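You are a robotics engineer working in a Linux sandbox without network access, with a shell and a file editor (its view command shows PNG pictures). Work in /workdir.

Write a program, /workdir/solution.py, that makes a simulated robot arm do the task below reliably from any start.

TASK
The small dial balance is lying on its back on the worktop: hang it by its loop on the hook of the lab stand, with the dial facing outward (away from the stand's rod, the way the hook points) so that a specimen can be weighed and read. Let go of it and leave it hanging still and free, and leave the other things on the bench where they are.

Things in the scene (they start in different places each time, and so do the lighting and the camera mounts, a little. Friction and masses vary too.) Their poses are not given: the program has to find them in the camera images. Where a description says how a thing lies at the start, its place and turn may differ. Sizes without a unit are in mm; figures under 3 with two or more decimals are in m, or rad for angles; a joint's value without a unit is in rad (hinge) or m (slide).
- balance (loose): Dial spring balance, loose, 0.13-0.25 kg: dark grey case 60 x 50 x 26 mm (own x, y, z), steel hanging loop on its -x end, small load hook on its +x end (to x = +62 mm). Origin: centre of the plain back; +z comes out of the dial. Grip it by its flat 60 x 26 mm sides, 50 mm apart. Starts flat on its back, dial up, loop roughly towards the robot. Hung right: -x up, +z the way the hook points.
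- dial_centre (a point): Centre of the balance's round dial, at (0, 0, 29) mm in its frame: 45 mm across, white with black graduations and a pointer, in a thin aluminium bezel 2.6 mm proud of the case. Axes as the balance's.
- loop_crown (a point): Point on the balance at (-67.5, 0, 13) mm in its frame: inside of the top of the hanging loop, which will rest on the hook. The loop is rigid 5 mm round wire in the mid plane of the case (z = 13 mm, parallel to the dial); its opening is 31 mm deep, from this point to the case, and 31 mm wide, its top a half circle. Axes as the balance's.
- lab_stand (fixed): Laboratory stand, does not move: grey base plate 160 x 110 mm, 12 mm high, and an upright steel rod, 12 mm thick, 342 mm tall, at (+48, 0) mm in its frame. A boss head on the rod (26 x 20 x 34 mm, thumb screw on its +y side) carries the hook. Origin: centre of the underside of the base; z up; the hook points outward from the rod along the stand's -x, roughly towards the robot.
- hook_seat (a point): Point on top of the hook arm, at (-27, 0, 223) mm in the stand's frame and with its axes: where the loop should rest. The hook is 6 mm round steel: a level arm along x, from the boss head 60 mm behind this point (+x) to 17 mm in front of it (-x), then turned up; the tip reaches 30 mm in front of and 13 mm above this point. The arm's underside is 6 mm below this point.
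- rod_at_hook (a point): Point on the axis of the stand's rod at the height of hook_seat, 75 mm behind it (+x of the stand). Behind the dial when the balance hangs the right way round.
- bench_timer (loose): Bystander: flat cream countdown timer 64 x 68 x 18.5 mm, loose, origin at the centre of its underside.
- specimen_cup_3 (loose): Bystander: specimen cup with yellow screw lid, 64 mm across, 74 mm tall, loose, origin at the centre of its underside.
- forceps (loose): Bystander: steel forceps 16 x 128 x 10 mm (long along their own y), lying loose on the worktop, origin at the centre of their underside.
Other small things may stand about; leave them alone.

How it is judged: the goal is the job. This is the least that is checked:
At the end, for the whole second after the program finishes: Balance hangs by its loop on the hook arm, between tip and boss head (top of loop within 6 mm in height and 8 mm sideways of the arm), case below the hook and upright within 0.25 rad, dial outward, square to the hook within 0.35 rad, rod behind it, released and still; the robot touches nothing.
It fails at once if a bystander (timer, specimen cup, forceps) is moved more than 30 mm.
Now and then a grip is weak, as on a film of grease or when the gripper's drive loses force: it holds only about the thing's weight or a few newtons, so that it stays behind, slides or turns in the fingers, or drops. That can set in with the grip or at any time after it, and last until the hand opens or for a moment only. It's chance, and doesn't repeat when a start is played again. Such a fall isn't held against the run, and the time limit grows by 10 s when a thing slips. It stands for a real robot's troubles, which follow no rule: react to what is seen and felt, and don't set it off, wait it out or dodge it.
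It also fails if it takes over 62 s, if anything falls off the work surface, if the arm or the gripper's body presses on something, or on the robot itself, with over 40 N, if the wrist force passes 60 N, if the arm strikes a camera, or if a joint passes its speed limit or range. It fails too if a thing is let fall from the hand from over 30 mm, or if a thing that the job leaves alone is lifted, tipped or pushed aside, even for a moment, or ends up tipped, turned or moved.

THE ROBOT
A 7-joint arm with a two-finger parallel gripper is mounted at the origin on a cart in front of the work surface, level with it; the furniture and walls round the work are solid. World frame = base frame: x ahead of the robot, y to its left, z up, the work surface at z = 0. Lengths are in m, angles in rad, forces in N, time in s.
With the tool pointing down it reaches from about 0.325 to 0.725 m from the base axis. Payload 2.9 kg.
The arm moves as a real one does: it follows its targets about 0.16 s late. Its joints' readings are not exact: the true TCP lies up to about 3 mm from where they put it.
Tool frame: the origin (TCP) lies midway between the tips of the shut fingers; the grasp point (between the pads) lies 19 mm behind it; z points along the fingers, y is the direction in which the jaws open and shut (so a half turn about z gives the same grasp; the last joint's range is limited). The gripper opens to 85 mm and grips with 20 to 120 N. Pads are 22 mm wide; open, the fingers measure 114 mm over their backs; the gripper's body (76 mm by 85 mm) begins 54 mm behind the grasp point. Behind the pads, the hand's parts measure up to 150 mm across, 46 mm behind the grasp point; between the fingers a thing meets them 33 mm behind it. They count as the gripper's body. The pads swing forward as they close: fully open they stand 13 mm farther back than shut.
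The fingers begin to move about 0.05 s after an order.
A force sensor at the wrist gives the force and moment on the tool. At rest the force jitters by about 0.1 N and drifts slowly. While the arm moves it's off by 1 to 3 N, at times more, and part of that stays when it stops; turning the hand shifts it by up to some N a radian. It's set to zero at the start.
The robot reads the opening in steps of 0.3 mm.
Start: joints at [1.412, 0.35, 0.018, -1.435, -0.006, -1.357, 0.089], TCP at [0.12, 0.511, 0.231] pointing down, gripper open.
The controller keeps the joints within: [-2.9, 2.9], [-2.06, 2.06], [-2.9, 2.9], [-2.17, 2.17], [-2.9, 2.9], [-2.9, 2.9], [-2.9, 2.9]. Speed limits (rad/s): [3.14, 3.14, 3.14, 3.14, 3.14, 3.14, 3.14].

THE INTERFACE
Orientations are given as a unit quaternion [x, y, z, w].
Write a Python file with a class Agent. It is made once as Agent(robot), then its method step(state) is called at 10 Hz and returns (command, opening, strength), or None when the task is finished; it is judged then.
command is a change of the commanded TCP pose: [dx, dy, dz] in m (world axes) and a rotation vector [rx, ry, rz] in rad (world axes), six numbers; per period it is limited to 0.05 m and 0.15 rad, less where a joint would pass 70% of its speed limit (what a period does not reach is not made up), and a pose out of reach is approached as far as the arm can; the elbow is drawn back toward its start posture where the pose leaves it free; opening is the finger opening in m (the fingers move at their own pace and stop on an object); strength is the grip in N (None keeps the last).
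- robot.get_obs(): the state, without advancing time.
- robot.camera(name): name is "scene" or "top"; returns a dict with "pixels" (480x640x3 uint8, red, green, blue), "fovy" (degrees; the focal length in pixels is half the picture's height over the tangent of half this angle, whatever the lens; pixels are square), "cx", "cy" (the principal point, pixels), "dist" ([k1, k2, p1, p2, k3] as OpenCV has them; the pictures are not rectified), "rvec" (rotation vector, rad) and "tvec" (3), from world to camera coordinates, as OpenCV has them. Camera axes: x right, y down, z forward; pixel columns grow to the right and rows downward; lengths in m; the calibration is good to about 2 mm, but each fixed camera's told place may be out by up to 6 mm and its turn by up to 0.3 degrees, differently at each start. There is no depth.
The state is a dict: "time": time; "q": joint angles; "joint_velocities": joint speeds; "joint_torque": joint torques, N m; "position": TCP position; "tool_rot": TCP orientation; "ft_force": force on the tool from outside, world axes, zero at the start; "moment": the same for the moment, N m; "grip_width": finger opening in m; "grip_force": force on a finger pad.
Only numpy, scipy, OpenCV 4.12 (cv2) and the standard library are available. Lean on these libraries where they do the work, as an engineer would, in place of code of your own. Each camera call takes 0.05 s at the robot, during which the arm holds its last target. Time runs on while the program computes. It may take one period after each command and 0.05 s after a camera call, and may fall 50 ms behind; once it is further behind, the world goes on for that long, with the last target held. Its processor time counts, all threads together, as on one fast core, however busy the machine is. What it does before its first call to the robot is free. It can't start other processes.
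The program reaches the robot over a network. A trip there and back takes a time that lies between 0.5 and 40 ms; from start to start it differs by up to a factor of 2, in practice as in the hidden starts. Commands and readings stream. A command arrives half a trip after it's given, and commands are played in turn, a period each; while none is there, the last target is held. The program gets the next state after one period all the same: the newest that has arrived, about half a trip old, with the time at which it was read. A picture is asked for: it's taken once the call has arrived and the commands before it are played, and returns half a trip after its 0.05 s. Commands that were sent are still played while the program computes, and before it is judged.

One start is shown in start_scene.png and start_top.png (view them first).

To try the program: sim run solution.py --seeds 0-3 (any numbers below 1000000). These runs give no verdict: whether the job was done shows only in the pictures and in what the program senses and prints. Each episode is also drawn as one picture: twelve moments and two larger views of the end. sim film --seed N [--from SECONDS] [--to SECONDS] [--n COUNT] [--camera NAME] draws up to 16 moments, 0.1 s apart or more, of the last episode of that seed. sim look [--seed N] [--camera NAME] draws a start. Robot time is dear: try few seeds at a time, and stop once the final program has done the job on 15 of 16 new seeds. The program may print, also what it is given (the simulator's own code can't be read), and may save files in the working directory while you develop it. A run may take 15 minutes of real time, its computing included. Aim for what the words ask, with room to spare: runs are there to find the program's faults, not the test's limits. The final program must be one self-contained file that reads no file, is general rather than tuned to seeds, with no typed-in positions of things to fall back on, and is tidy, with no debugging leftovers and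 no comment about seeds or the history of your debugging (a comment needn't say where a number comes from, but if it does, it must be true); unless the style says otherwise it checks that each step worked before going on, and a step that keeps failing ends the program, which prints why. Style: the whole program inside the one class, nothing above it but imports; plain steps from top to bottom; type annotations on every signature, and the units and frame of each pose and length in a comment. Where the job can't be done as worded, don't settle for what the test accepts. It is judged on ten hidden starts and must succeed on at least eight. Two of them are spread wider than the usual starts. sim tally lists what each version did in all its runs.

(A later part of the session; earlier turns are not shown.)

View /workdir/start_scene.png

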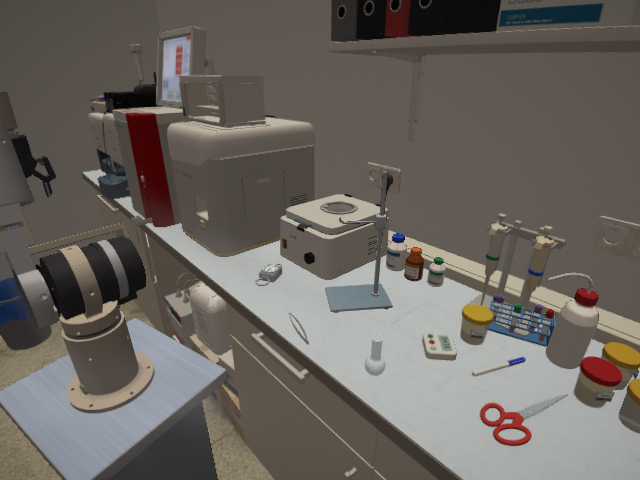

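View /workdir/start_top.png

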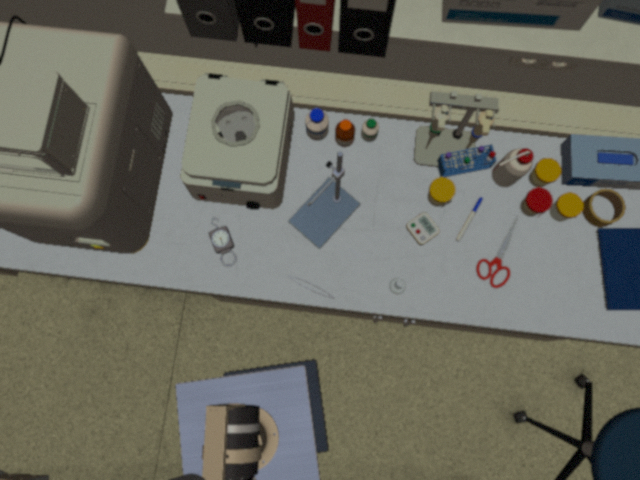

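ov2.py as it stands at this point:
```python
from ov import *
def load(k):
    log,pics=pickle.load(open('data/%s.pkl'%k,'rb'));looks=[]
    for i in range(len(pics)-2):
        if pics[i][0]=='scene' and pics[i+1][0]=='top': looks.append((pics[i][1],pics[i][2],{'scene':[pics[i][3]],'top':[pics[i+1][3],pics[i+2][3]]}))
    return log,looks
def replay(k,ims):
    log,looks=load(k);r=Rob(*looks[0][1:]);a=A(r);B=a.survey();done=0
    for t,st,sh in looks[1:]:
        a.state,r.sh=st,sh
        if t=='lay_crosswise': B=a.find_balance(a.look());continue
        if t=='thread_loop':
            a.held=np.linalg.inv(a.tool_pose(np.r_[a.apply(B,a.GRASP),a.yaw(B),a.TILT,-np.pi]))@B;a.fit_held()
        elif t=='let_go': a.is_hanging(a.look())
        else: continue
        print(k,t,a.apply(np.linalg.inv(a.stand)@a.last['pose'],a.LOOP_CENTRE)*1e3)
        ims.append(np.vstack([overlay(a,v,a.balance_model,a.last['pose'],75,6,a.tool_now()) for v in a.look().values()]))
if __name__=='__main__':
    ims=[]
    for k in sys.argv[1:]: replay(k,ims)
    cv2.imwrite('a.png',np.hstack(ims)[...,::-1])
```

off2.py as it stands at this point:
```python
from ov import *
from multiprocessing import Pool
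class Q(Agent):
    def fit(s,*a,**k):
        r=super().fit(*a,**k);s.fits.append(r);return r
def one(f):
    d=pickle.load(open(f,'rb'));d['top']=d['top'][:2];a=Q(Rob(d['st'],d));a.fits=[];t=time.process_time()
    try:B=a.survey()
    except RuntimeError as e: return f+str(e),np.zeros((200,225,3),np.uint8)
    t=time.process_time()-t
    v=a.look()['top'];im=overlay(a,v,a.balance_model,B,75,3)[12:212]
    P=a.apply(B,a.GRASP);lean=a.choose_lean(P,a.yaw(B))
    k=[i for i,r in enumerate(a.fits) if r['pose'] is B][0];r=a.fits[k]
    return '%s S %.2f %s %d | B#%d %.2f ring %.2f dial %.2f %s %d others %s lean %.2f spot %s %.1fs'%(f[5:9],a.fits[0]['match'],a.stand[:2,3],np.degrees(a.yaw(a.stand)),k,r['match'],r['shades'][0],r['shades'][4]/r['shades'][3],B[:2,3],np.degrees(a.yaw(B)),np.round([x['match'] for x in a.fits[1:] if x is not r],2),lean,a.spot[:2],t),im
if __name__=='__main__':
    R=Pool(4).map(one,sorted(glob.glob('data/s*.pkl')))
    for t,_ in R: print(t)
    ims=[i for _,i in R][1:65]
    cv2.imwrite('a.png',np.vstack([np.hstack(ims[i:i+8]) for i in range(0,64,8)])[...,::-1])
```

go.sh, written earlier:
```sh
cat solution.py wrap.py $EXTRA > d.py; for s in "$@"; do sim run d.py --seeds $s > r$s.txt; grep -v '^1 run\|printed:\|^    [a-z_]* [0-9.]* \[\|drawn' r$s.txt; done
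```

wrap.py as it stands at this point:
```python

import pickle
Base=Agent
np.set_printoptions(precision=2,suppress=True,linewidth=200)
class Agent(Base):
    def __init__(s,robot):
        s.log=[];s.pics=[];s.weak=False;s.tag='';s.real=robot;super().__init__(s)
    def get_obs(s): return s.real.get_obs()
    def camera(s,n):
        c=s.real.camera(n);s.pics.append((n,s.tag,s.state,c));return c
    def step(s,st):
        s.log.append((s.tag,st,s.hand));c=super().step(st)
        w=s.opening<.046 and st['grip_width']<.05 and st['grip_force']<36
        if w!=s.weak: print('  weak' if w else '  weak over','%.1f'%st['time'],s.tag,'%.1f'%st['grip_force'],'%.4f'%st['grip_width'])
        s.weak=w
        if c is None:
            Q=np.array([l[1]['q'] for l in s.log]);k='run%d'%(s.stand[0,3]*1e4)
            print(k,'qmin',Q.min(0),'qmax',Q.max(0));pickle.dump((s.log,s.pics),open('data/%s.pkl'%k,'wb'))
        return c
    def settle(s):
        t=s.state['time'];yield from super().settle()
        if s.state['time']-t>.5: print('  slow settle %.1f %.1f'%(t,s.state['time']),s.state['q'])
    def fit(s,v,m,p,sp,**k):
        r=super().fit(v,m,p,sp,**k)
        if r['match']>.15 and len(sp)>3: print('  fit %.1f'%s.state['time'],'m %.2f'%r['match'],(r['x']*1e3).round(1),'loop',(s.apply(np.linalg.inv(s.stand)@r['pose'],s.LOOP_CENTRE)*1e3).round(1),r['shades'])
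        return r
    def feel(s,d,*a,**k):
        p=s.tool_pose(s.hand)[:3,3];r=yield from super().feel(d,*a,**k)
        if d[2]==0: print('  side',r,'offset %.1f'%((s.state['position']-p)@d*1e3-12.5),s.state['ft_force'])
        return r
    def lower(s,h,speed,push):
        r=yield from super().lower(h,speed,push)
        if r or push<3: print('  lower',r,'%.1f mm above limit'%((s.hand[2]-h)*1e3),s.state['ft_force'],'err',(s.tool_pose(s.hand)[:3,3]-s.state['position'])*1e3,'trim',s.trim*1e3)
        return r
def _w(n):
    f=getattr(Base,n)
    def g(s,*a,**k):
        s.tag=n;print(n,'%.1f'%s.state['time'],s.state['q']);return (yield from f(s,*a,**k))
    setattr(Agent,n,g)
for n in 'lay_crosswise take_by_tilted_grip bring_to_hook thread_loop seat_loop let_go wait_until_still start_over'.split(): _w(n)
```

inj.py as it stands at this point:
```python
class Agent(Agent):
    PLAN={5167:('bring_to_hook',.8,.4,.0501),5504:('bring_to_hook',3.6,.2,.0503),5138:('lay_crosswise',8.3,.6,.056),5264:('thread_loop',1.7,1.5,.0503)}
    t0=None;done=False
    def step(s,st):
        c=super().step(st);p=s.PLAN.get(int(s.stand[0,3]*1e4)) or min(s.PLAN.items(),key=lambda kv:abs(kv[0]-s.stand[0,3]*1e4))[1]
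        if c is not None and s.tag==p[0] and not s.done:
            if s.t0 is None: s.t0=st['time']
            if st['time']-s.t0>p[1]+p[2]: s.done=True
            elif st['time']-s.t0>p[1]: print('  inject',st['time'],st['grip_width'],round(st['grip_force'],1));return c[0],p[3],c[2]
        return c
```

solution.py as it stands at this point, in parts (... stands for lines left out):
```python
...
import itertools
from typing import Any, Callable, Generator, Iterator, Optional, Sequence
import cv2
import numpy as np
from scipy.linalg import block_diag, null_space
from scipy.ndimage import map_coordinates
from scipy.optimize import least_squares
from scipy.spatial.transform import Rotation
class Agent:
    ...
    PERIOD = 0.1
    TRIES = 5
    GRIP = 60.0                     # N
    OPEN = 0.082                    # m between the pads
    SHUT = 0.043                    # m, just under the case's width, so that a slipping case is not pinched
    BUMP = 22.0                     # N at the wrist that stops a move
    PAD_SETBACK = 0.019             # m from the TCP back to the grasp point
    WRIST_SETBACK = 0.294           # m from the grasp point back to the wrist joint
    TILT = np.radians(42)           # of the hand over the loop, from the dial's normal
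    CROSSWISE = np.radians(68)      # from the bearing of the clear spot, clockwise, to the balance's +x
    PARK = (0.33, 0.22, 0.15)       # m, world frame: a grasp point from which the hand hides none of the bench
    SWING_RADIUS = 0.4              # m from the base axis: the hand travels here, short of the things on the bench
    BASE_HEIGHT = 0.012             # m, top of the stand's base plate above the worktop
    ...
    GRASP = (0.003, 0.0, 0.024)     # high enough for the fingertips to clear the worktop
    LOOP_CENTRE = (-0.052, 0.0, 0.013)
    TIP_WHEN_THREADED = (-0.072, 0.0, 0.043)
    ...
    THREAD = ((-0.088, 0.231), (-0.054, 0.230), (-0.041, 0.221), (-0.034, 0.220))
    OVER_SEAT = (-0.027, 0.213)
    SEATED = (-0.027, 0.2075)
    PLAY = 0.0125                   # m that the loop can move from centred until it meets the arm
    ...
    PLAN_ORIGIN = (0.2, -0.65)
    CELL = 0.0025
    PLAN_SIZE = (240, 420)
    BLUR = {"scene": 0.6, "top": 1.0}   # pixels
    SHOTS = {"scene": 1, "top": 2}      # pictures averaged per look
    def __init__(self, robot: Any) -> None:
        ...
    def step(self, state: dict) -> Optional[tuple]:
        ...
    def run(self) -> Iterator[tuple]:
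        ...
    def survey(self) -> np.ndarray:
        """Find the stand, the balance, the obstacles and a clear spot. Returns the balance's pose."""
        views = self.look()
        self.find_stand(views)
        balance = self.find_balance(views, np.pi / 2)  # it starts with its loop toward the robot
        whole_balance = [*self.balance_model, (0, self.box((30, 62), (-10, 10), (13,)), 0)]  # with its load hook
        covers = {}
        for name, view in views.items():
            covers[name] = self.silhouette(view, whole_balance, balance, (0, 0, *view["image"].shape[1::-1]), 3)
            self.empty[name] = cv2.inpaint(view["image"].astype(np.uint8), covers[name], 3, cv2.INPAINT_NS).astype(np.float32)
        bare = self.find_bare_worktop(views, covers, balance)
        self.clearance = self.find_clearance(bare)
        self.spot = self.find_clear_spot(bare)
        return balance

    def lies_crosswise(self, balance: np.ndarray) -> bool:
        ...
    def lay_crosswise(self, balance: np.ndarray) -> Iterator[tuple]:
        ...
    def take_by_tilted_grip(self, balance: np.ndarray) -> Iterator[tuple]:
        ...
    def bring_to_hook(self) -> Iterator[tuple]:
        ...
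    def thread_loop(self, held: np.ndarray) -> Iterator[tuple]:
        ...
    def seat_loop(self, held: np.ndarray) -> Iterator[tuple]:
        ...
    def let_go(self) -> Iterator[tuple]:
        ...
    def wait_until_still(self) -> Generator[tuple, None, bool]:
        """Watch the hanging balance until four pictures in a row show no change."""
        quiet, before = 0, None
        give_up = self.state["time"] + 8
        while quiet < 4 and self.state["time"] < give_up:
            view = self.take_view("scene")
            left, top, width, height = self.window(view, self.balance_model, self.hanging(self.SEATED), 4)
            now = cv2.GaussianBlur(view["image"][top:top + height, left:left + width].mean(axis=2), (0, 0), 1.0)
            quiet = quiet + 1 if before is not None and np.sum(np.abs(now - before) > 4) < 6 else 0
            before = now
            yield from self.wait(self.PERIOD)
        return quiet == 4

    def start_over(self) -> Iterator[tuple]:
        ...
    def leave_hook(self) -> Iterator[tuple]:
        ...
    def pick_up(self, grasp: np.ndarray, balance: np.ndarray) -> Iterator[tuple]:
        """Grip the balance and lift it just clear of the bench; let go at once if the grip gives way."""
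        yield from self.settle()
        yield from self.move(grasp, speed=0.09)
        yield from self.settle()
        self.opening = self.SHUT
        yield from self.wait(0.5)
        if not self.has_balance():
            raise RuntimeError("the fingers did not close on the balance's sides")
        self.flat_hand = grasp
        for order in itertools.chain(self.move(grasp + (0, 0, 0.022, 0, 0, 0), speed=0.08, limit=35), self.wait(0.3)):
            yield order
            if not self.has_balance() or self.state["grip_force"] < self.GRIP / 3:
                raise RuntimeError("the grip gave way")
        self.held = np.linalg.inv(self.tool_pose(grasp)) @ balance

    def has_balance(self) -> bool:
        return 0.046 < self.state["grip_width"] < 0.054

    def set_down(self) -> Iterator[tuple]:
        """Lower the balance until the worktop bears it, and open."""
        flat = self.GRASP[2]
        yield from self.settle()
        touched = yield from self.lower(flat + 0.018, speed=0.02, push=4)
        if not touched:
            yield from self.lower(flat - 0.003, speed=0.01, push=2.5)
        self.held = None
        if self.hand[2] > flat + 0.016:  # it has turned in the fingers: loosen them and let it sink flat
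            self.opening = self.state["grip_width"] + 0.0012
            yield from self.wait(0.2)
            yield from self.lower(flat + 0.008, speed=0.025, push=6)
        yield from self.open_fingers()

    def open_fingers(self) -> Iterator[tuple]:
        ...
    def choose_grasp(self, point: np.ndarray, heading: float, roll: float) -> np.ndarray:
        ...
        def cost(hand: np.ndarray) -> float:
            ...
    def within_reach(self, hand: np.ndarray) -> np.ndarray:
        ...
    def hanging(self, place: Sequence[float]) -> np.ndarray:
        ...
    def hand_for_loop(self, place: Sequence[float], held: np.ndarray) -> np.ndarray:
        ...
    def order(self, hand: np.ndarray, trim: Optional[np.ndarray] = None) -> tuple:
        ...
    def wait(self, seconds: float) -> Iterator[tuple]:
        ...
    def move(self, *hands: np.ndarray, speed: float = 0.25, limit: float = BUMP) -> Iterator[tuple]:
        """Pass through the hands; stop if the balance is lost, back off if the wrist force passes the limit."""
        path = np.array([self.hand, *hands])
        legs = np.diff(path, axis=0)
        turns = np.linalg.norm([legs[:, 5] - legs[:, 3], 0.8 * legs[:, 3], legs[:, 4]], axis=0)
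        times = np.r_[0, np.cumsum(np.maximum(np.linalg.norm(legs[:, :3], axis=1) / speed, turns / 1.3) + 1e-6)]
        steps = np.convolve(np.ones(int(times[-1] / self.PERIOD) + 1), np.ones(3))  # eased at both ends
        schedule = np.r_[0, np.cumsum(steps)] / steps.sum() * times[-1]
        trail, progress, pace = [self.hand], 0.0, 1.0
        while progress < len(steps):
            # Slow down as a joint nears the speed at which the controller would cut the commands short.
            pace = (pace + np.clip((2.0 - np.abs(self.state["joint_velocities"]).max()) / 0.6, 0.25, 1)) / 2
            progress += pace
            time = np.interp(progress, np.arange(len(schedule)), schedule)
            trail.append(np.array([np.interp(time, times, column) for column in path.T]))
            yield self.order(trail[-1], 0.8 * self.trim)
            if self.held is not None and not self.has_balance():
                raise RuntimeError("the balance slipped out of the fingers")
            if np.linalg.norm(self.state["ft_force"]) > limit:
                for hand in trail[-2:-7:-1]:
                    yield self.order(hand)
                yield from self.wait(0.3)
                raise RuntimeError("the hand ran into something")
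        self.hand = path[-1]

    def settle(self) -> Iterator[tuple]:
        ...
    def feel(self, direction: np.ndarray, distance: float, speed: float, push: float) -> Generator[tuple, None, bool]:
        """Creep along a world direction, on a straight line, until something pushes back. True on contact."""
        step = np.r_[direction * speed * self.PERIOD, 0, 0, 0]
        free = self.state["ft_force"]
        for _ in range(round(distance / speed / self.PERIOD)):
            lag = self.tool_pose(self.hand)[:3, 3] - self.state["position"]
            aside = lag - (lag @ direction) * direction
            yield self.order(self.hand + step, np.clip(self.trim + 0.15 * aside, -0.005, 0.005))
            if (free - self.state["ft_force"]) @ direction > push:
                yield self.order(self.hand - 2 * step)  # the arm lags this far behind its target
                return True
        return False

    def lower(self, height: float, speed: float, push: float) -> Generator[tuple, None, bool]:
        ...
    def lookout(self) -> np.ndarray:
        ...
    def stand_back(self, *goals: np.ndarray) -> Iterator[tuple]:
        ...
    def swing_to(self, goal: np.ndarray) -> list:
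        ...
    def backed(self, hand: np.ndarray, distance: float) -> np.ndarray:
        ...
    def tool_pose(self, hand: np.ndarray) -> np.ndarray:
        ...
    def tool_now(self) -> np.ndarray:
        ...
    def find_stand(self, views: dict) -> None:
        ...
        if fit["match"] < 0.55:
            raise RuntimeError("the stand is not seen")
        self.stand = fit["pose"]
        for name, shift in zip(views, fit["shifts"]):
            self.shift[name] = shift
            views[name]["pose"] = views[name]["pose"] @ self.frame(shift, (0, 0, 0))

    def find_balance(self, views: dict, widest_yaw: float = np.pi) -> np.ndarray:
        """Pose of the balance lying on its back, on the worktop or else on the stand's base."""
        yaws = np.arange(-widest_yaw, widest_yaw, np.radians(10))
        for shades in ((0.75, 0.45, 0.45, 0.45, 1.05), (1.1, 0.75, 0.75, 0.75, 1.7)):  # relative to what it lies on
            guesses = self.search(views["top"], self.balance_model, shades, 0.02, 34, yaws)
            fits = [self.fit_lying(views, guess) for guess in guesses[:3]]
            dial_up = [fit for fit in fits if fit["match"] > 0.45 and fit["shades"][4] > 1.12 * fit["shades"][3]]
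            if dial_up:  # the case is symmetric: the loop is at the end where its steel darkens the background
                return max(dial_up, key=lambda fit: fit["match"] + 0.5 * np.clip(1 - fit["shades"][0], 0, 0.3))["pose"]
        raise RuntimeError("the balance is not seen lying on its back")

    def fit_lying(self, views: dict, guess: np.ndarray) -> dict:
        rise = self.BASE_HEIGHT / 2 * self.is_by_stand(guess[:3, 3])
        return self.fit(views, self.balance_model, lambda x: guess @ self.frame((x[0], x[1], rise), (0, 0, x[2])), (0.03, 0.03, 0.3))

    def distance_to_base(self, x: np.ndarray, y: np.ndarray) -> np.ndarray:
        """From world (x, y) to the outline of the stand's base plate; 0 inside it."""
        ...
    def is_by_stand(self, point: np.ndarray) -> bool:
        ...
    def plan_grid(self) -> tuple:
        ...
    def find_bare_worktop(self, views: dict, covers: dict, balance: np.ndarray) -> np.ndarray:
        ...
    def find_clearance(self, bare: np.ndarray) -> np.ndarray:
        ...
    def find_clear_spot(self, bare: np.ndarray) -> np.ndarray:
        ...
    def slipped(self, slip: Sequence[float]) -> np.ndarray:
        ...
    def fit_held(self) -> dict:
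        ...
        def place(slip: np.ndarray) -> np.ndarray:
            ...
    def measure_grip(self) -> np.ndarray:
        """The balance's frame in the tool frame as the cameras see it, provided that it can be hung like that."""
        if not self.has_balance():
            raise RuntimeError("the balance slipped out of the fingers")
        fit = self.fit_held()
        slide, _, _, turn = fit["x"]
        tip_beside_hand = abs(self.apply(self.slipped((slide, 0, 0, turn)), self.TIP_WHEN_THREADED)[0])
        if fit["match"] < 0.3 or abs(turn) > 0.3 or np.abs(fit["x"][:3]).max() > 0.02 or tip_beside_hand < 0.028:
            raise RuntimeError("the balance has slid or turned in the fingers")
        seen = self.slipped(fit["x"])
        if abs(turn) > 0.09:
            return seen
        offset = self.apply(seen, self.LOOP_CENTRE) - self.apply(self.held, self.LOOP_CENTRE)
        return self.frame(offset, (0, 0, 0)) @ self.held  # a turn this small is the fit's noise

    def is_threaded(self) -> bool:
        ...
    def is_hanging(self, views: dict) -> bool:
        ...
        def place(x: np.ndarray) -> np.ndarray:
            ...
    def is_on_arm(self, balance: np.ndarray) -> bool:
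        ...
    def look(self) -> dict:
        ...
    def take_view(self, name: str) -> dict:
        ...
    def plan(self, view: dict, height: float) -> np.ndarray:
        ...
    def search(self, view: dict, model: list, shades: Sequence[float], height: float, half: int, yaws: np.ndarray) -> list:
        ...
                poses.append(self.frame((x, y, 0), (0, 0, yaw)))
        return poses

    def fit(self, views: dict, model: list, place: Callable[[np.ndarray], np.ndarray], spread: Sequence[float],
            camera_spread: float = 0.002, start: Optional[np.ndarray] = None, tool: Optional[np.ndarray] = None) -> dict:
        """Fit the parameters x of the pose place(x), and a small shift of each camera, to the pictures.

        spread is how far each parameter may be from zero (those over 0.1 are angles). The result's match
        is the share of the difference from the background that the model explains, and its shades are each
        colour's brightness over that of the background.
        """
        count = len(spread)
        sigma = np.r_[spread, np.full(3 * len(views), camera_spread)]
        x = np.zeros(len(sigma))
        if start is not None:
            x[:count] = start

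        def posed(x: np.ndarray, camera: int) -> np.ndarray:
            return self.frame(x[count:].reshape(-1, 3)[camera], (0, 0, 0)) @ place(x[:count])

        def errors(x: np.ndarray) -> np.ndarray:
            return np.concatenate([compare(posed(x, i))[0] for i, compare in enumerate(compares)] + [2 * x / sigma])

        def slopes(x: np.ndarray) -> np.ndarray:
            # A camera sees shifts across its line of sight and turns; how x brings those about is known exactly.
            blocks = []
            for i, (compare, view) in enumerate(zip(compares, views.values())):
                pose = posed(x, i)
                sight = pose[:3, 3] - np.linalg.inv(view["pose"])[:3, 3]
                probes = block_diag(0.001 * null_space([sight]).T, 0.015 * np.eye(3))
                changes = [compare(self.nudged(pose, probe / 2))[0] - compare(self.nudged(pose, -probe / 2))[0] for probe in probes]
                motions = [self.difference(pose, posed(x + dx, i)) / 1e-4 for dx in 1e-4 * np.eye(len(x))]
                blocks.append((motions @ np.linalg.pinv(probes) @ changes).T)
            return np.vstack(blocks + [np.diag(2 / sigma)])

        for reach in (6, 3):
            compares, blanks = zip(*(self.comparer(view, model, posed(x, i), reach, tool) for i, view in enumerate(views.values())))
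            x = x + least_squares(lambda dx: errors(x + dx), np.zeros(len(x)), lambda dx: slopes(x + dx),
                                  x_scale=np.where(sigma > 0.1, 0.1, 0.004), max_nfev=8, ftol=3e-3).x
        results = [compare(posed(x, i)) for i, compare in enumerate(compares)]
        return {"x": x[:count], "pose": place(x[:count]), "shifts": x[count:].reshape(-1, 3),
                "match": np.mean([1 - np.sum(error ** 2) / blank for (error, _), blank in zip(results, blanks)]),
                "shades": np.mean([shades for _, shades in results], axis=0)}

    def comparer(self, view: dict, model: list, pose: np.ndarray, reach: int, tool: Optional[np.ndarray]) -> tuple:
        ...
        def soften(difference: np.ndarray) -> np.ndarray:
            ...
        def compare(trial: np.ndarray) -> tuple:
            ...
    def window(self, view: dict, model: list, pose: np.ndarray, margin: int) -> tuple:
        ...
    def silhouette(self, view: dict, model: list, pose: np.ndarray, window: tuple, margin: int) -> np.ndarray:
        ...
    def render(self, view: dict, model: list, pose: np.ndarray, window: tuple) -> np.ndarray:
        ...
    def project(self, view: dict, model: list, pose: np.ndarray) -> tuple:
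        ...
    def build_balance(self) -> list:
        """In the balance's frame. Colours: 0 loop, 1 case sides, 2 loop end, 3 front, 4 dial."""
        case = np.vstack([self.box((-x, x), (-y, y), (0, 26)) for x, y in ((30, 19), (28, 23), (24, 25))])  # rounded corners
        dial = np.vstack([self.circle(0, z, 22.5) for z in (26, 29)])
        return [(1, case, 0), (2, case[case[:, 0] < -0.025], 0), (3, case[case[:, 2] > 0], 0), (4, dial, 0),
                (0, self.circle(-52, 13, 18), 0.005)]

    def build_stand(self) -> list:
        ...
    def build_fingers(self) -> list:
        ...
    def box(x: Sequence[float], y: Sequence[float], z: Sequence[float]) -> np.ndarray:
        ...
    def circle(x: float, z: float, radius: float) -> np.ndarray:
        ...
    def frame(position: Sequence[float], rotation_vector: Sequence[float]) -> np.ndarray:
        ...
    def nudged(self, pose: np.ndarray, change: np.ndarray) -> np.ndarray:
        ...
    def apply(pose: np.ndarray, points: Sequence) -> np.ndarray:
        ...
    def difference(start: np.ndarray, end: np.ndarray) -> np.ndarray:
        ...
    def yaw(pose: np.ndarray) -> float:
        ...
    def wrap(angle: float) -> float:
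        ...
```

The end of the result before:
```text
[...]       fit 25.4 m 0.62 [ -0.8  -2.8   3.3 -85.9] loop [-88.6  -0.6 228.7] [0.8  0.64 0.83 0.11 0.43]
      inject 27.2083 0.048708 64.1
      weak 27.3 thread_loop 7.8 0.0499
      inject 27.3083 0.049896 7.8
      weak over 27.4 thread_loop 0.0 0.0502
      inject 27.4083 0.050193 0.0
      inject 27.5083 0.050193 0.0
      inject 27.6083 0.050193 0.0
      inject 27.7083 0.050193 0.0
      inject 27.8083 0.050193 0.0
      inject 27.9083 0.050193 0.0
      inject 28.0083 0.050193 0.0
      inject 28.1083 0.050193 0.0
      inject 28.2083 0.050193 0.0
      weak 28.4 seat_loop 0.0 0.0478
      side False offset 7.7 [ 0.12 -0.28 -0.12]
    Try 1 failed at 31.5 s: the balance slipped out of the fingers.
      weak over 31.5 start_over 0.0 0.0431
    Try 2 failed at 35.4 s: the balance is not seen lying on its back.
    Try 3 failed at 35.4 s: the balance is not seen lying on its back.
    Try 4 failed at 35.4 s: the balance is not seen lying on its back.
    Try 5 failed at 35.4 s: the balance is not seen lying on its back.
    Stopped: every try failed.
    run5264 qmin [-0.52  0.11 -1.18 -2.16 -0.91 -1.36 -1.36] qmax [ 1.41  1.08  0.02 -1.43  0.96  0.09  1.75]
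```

```bash
cd /workdir; sim film --seed 220 --from 24.2 --to 43 --n 12 --camera top; sim film --seed 212 --from 27 --to 29.2 --n 12 --camera scene; grep drawn r220.txt r212.txt
```

```text
picture: /workdir/pics/part_1_220.png
picture: /workdir/pics/part_2_212.png
r220.txt:seed 220 drawn, picture: /workdir/pics/film_108_220.png
r212.txt:seed 212 drawn, picture: /workdir/pics/film_110_212.png
```

View /workdir/pics/part_1_220.png

View /workdir/pics/film_110_212.png

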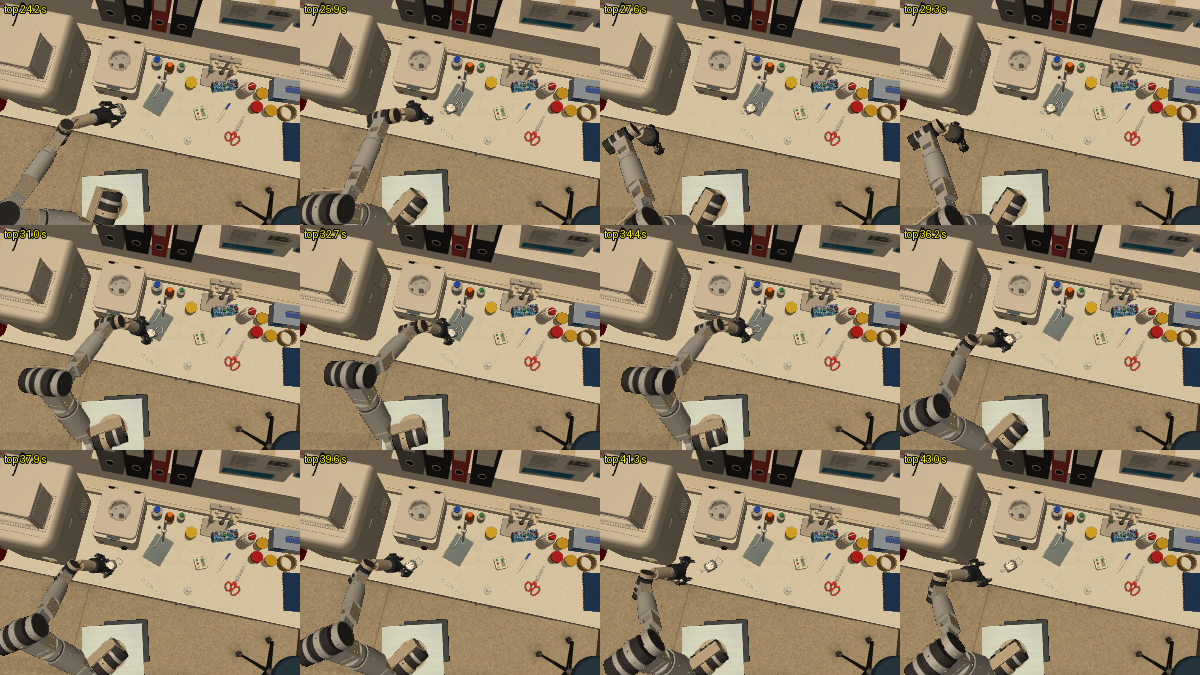

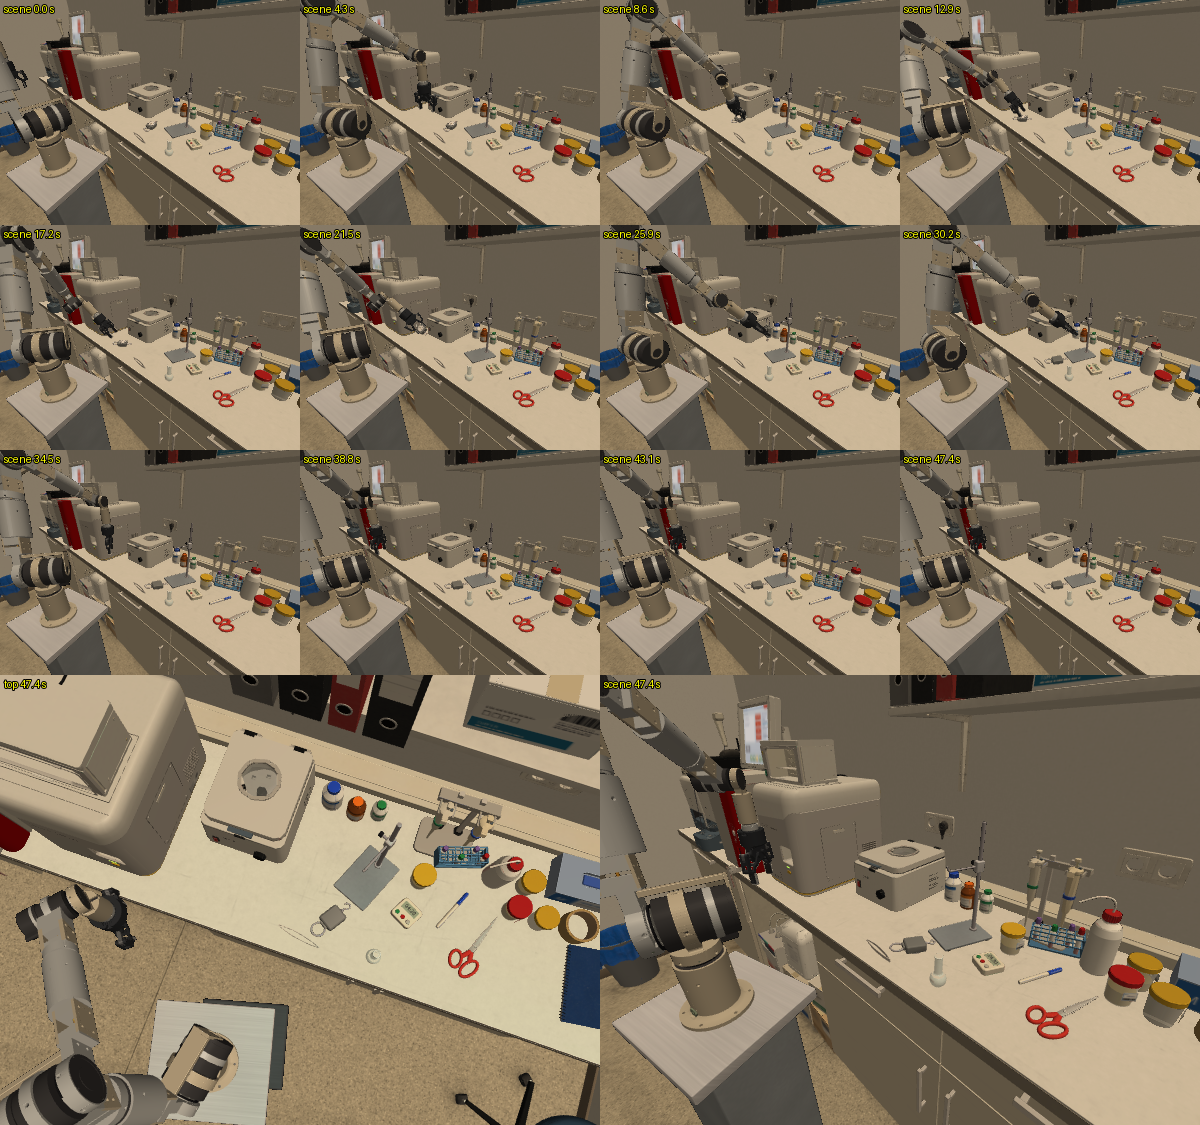

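```bash
cd /workdir; python3 - <<'E'
from ov2 import *
log,pics=pickle.load(open('data/run5745.pkl','rb'))
w=[p for p in pics if p[1]=='wait_until_still'];r=Rob(log[0][1],{'scene':[pics[0][3]],'top':[pics[1][3]]});a=Agent(r);a.find_stand(a.look())
l,t,W,H=a.window(a.take_view('scene'),a.balance_model,a.hanging(a.SEATED),6);I=[p[3]['pixels'][t:t+H,l:l+W].mean(2) for p in w]
M=np.median(I,0);D=[M*1.3]+[128+6*(i-M) for i in I[:26]]
cv2.imwrite('a.png',cv2.resize(np.vstack([np.hstack(D[i:i+9]) for i in (0,9,18)]).clip(0,255).astype(np.uint8),None,fx=5,fy=5,interpolation=0))
E
```

View /workdir/a.png

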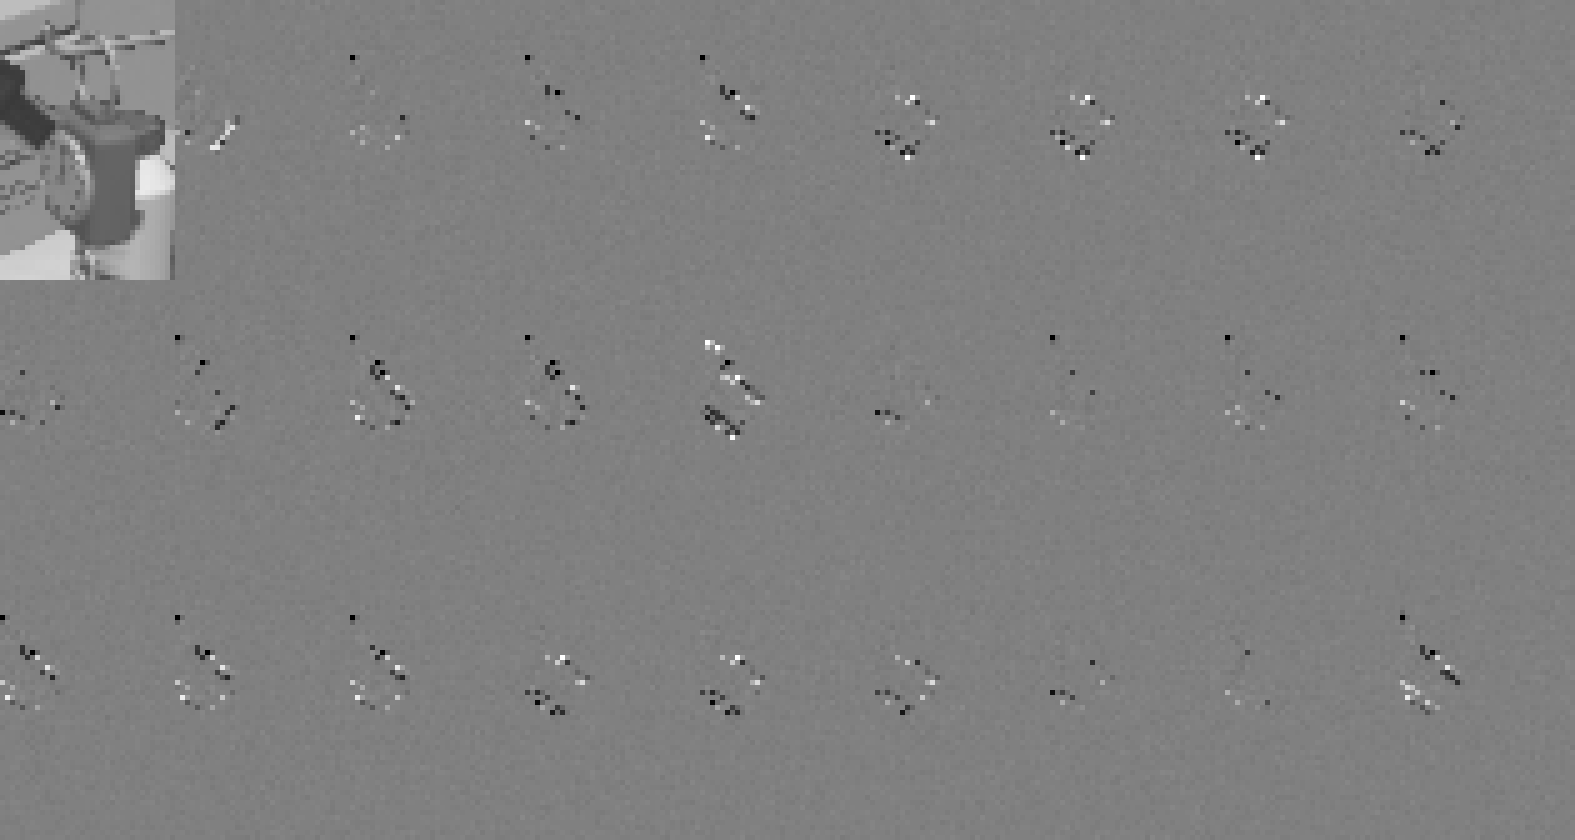

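```bash
cd /workdir; python3 - <<'E'
s=open('solution.py').read()
def rep(a,b):
    global s
    assert s.count(a)==1,a
    s=s.replace(a,b)
def between(a,b,new):
    global s
    i=s.index(a);j=s.index(b,i);s=s[:i]+new+s[j:]
between("            left, top, width, height = self.window(view, self.balance_model, self.hanging","            before = now",'''            window = left, top, width, height = self.window(view, self.balance_model, pose, 4)
            watched = (self.silhouette(view, self.balance_model, pose, window, 3)
                       > self.silhouette(view, self.finger_model, self.tool_now(), window, 6))
            now = view["image"][top:top + height, left:left + width].mean(axis=2)
            quiet = quiet + 1 if before is not None and np.sum(np.abs(now - before)[watched] > 6) < 5 else 0
''')
rep("        quiet, before = 0, None\n","        pose = self.hanging(self.SEATED)\n        quiet, before = 0, None\n")
between("    def find_balance","    def fit_lying",'''    def find_balance_at_start(self, views: dict) -> np.ndarray:
        """Pose of the balance, which starts on the worktop with its dial up and its loop toward the robot."""
        guesses = self.search(views["top"], self.balance_model[1:], self.ON_WORKTOP, 0.02, 34, np.radians(np.arange(-90, 91, 10)))
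        fits = [self.fit_lying(views, guess) for guess in guesses[:3]]
        fit = max(fits, key=lambda fit: fit["match"] + 0.5 * np.clip(1 - fit["shades"][0], 0, 0.3))  # a loop shows dark
        if fit["match"] < 0.45:
            raise RuntimeError("the balance is not seen")
        return fit["pose"]

    def find_balance(self, views: dict) -> np.ndarray:
        """Pose of the balance lying on its back, any way round, on the worktop or on the stand's base."""
        half_turn = self.frame((0, 0, 0), (0, 0, np.pi))
        for shades in (self.ON_WORKTOP, self.ON_BASE):
            guesses = self.search(views["top"], self.balance_model[1:], shades, 0.02, 34, np.radians(np.arange(0, 360, 10)))
            fits = [self.fit_lying(views, guess) for guess in guesses[:2]]
            fits = [fit for fit in fits if fit["match"] > 0.4 and fit["shades"][4] > 1.12 * fit["shades"][3]]  # dial up
            if fits:
                fit = max(fits, key=lambda fit: fit["gain"])
                return max(fit, self.fit_lying(views, fit["pose"] @ half_turn), key=lambda fit: fit["gain"])["pose"]
        raise RuntimeError("the balance is not seen lying on its back")

''')
rep('''        rise = self.BASE_HEIGHT / 2 * self.is_by_stand(guess[:3, 3])
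''','''        rise = self.BASE_HEIGHT / 2 * self.is_by_stand(guess[:3, 3]) - guess[2, 3]
''')
between("        balance = self.find_balance(views, np.pi / 2)","        covers = {}","        balance = self.find_balance_at_start(views)\n")
rep("view, whole_balance, balance","view, self.balance_model, balance")
rep('''    BLUR = {''','''    # Rough brightness of the balance's colours 0 to 4, relative to what it lies on.
    ON_WORKTOP = (0.75, 0.45, 0.45, 0.45, 1.05)
    ON_BASE = (1.1, 0.75, 0.75, 0.75, 1.7)

    BLUR = {''')
rep("3 front, 4 dial.","3 front, 4 dial, 5 load hook.")
rep('''        return [(1, case, 0), (2, case[case[:, 0] < -0.025], 0), (3, case[case[:, 2] > 0], 0), (4, dial, 0),
                (0, self.circle(-52, 13, 18), 0.005)]''','''        load_hook = np.vstack([self.box((30,), (0,), (13,)), np.roll(self.circle(52, 13, 8.5)[:-1], 8, axis=0)[:13]])
        return [(5, load_hook, 0.003), (1, case, 0), (2, case[case[:, 0] < -0.025], 0), (3, case[case[:, 2] > 0], 0),
                (4, dial, 0), (0, self.circle(-52, 13, 18), 0.005)]''')
rep('''        return {"x": x[:count], "pose": place(x[:count]), "shifts": x[count:].reshape(-1, 3),
                "match": np.mean([1 - np.sum(error ** 2) / blank for (error, _), blank in zip(results, blanks)]),
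''','''        gains = np.subtract(blanks, [np.sum(error ** 2) for error, _ in results])
        return {"x": x[:count], "pose": place(x[:count]), "shifts": x[count:].reshape(-1, 3),
                "gain": gains.sum(), "match": np.mean(gains / blanks),
''')
rep('''The result's match
        is the share of the difference from the background that the model explains, and its shades are each
        colour's brightness over that of the background.''','''The result's gain
        is how much of the difference from the background the model explains, its match is that as a share,
        and its shades are each colour's brightness over that of the background.''')
rep('''np.clip(self.trim + 0.15 * aside, -0.005, 0.005))
''','''np.clip(self.trim + 0.15 * aside, -0.005, 0.005))
            self.check_hold()
''')
rep('''            if self.held is not None and not self.has_balance():
                raise RuntimeError("the balance slipped out of the fingers")
''','''            self.check_hold()
''')
rep('''        if not self.has_balance():
            raise RuntimeError("the balance slipped out of the fingers")
        fit = self.fit_held()''','''        self.check_hold()
        fit = self.fit_held()''')
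rep('''    def set_down(''','''    def check_hold(self) -> None:
        if self.held is not None and not self.has_balance():
            raise RuntimeError("the balance slipped out of the fingers")

    def set_down(''')
open('solution.py','w').write(s)
w=open('wrap.py').read()
w=w.replace("    def fit(","""    def find_balance(s,v):
        pickle.dump((s.log,s.pics),open('data/run%d.pkl'%(s.stand[0,3]*1e4),'wb')) if s.tag=='start_over' else 0
        s.lying=[];B=super().find_balance(v);print('  lying',B[:3,3],'%.2f'%s.yaw(B),[(round(s.yaw(r['pose']),2),int(r['gain']),round(float(r['match']),2)) for r in s.lying]);return B
    lying=[]
    def fit(""").replace("**k)\n        if r['match']>.15","**k);s.lying.append(r)\n        if r['match']>.15")
open('wrap.py','w').write(w)
i=open('inj.py').read().replace("5167:('bring_to_hook',.8,.4,.0501)","5167:('bring_to_hook',.5,.5,.0502)").replace("('thread_loop',1.7,1.5,.0503)","('seat_loop',.8,1.2,.0503)")
open('inj.py','w').write(i)
E
OMP_NUM_THREADS=1 OPENBLAS_NUM_THREADS=1 python3 off2.py | awk '{print $1,$3,$8,$9,$10,$12,$14,$15,$16,$17,$18}' | sed 's/others.*//' | paste - - -; EXTRA=inj.py bash go.sh 220 212 219| grep -v 'inject\|weak'
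```

```text
seed 220: stopped at 43.64 s: joint 7 passed its speed limit (43.64 s, 6.84 s of it while the program computed)
  peaks (forces smoothed over 0.04 s; joint_speed as a share of its limit): {'wrist_N': 27.64, 'joint_speed': 1.21}
      slow settle 4.7 5.3 [-0.01  0.38 -0.08 -1.99  0.99 -0.49 -1.54]
      slow settle 10.0 11.0 [ 1.15  1.09 -1.05 -1.85  0.47 -0.63  1.23]
      lower True 5.0 mm above limit [-2.66  0.26  8.32] err [-0.11  0.13  0.37] trim [0.19 1.89 0.  ]
      lying [0.47 0.01 0.  ] -1.17 [(-1.17, 2674, 0.73), (1.94, 2325, 0.65), (1.93, 2321, 0.65)]
    Try 1 failed at 25.1 s: the balance slipped out of the fingers.
      lying [ 0.52 -0.25  0.01] 2.83 [(-0.54, -1308, -83.05), (2.59, -1292, -75.18), (2.27, 2236, 0.51), (2.83, 2270, 0.55), (-0.29, 1853, 0.43)]
      slow settle 32.7 33.7 [-0.36  0.37 -0.01 -2.07  0.11 -0.11 -0.13]
    Try 2 failed at 35.3 s: the fingers did not close on the balance's sides.
      lying [ 0.52 -0.24  0.01] 1.46 [(-0.52, -1322, -83.42), (-1.6, 2420, 0.55), (1.46, 2907, 0.64)]
seed 212: ran (37.12 s, 3.97 s of it while the program computed)
  peaks (forces smoothed over 0.04 s; joint_speed as a share of its limit): {'wrist_N': 12.54, 'joint_speed': 0.7}
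      slow settle 5.0 5.6 [-0.38  0.37 -0.14 -1.99  0.81 -0.39 -1.15]
      lower True 5.0 mm above limit [-3.06  1.41  7.71] err [-0.11  0.2  -0.23] trim [-0.1   0.47  0.  ]
      lying [0.46 0.   0.  ] -1.16 [(-1.16, 2380, 0.75), (1.89, 1950, 0.64), (1.94, 1939, 0.63)]
      fit 25.7 m 0.60 [ -0.4  -3.    3.2 -86. ] loop [-88.5  -0.6 228.3] [0.79 0.63 0.84 0.04 0.45 0.48]
      side True offset -4.6 [-1.36 -2.74  1.65]
      lower True 11.7 mm above limit [4.47 4.32 5.99] err [-2.66 -0.4  -2.55] trim [-1.79 -0.49 -0.1 ]
      fit 31.9 m 0.58 [ 8.2 -1.  -0.5 27.9] loop [-28.2  -4.3 207.5] [0.79 0.68 0.77 0.51 0.87 0.25]
      fit 34.5 m 0.68 [  -0.3    4.     2.4  -30.5   26.8 -110.5] loop [-29.4  -4.  207.8] [0.83 0.6  0.76 0.64 0.84 0.22]
    The balance hangs still on the hook.
    run5264 qmin [-0.52  0.11 -1.18 -2.16 -0.9  -1.36 -1.36] qmax [ 1.41  1.08  0.02 -1.43  0.96  0.09  1.75]
seed 219: ran (57.81 s, 6.17 s of it while the program computed)
  peaks (forces smoothed over 0.04 s; joint_speed as a share of its limit): {'wrist_N': 16.96, 'joint_speed': 0.68}
      lower True 3.0 mm above limit [-5.67  3.1  15.32] err [ 0.01  0.06 -0.72] trim [-0.41  0.77  0.  ]
      lying [ 0.45 -0.    0.  ] -1.20 [(-1.2, 1828, 0.69), (1.88, 1689, 0.66), (1.9, 1680, 0.65)]
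    Try 1 failed at 20.3 s: the balance slipped out of the fingers.
      lying [ 0.45 -0.02  0.  ] -1.89 [(-1.89, 1792, 0.71), (1.23, 1570, 0.63), (1.25, 1580, 0.64)]
      lower True 3.0 mm above limit [-0.82  0.2  17.25] err [ 0.66  0.05 -0.61] trim [-0.22  0.78  0.  ]
      lying [0.45 0.   0.  ] -1.15 [(-1.15, 1835, 0.7), (1.93, 1655, 0.65), (1.96, 1653, 0.64)]
      slow settle 42.5 43.9 [ 0.84  0.39 -1.14 -2.17  0.87 -0.02 -0.4 ]
      fit 43.9 m 0.60 [  5.4   0.6   7.9 -51.1] loop [-94.8   1.5 223.3] [0.88 0.75 0.8  0.5  1.31 0.56]
      side True offset 0.0 [-0.86 -4.94 -3.77]
      lower True 2.9 mm above limit [-0.51  0.76 -0.02] err [-0.25  0.28  0.73] trim [ 0.26 -1.48  0.13]
      fit 55.2 m 0.59 [  1.6   1.1   1.4  97.9  19.7 -54.2] loop [-28.4  -1.1 205.9] [1.   0.65 1.   0.99 0.93 0.7 ]
    The balance hangs still on the hook.
    run5167 qmin [-0.02  0.11 -1.26 -2.17 -0.92 -1.36 -2.  ] qmax [ 1.41  0.85  0.07 -1.43  0.87  0.04  1.68]
multiprocessing.pool.RemoteTraceback: 
"""
Traceback (most recent call last):
  File "/workdir/off2.py", line 12, in one
    P=a.apply(B,a.GRASP);lean=a.choose_lean(P,a.yaw(B))
                              ^^^^^^^^^^^^^
AttributeError: 'Q' object has no attribute 'choose_lean'. Did you mean: 'choose_grasp'?
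"""

The above exception was the direct cause of the following exception:

Traceback (most recent call last):
  File "/workdir/off2.py", line 16, in <module>
    R=Pool(4).map(one,sorted(glob.glob('data/s*.pkl')))
AttributeError: 'Q' object has no attribute 'choose_lean'
```

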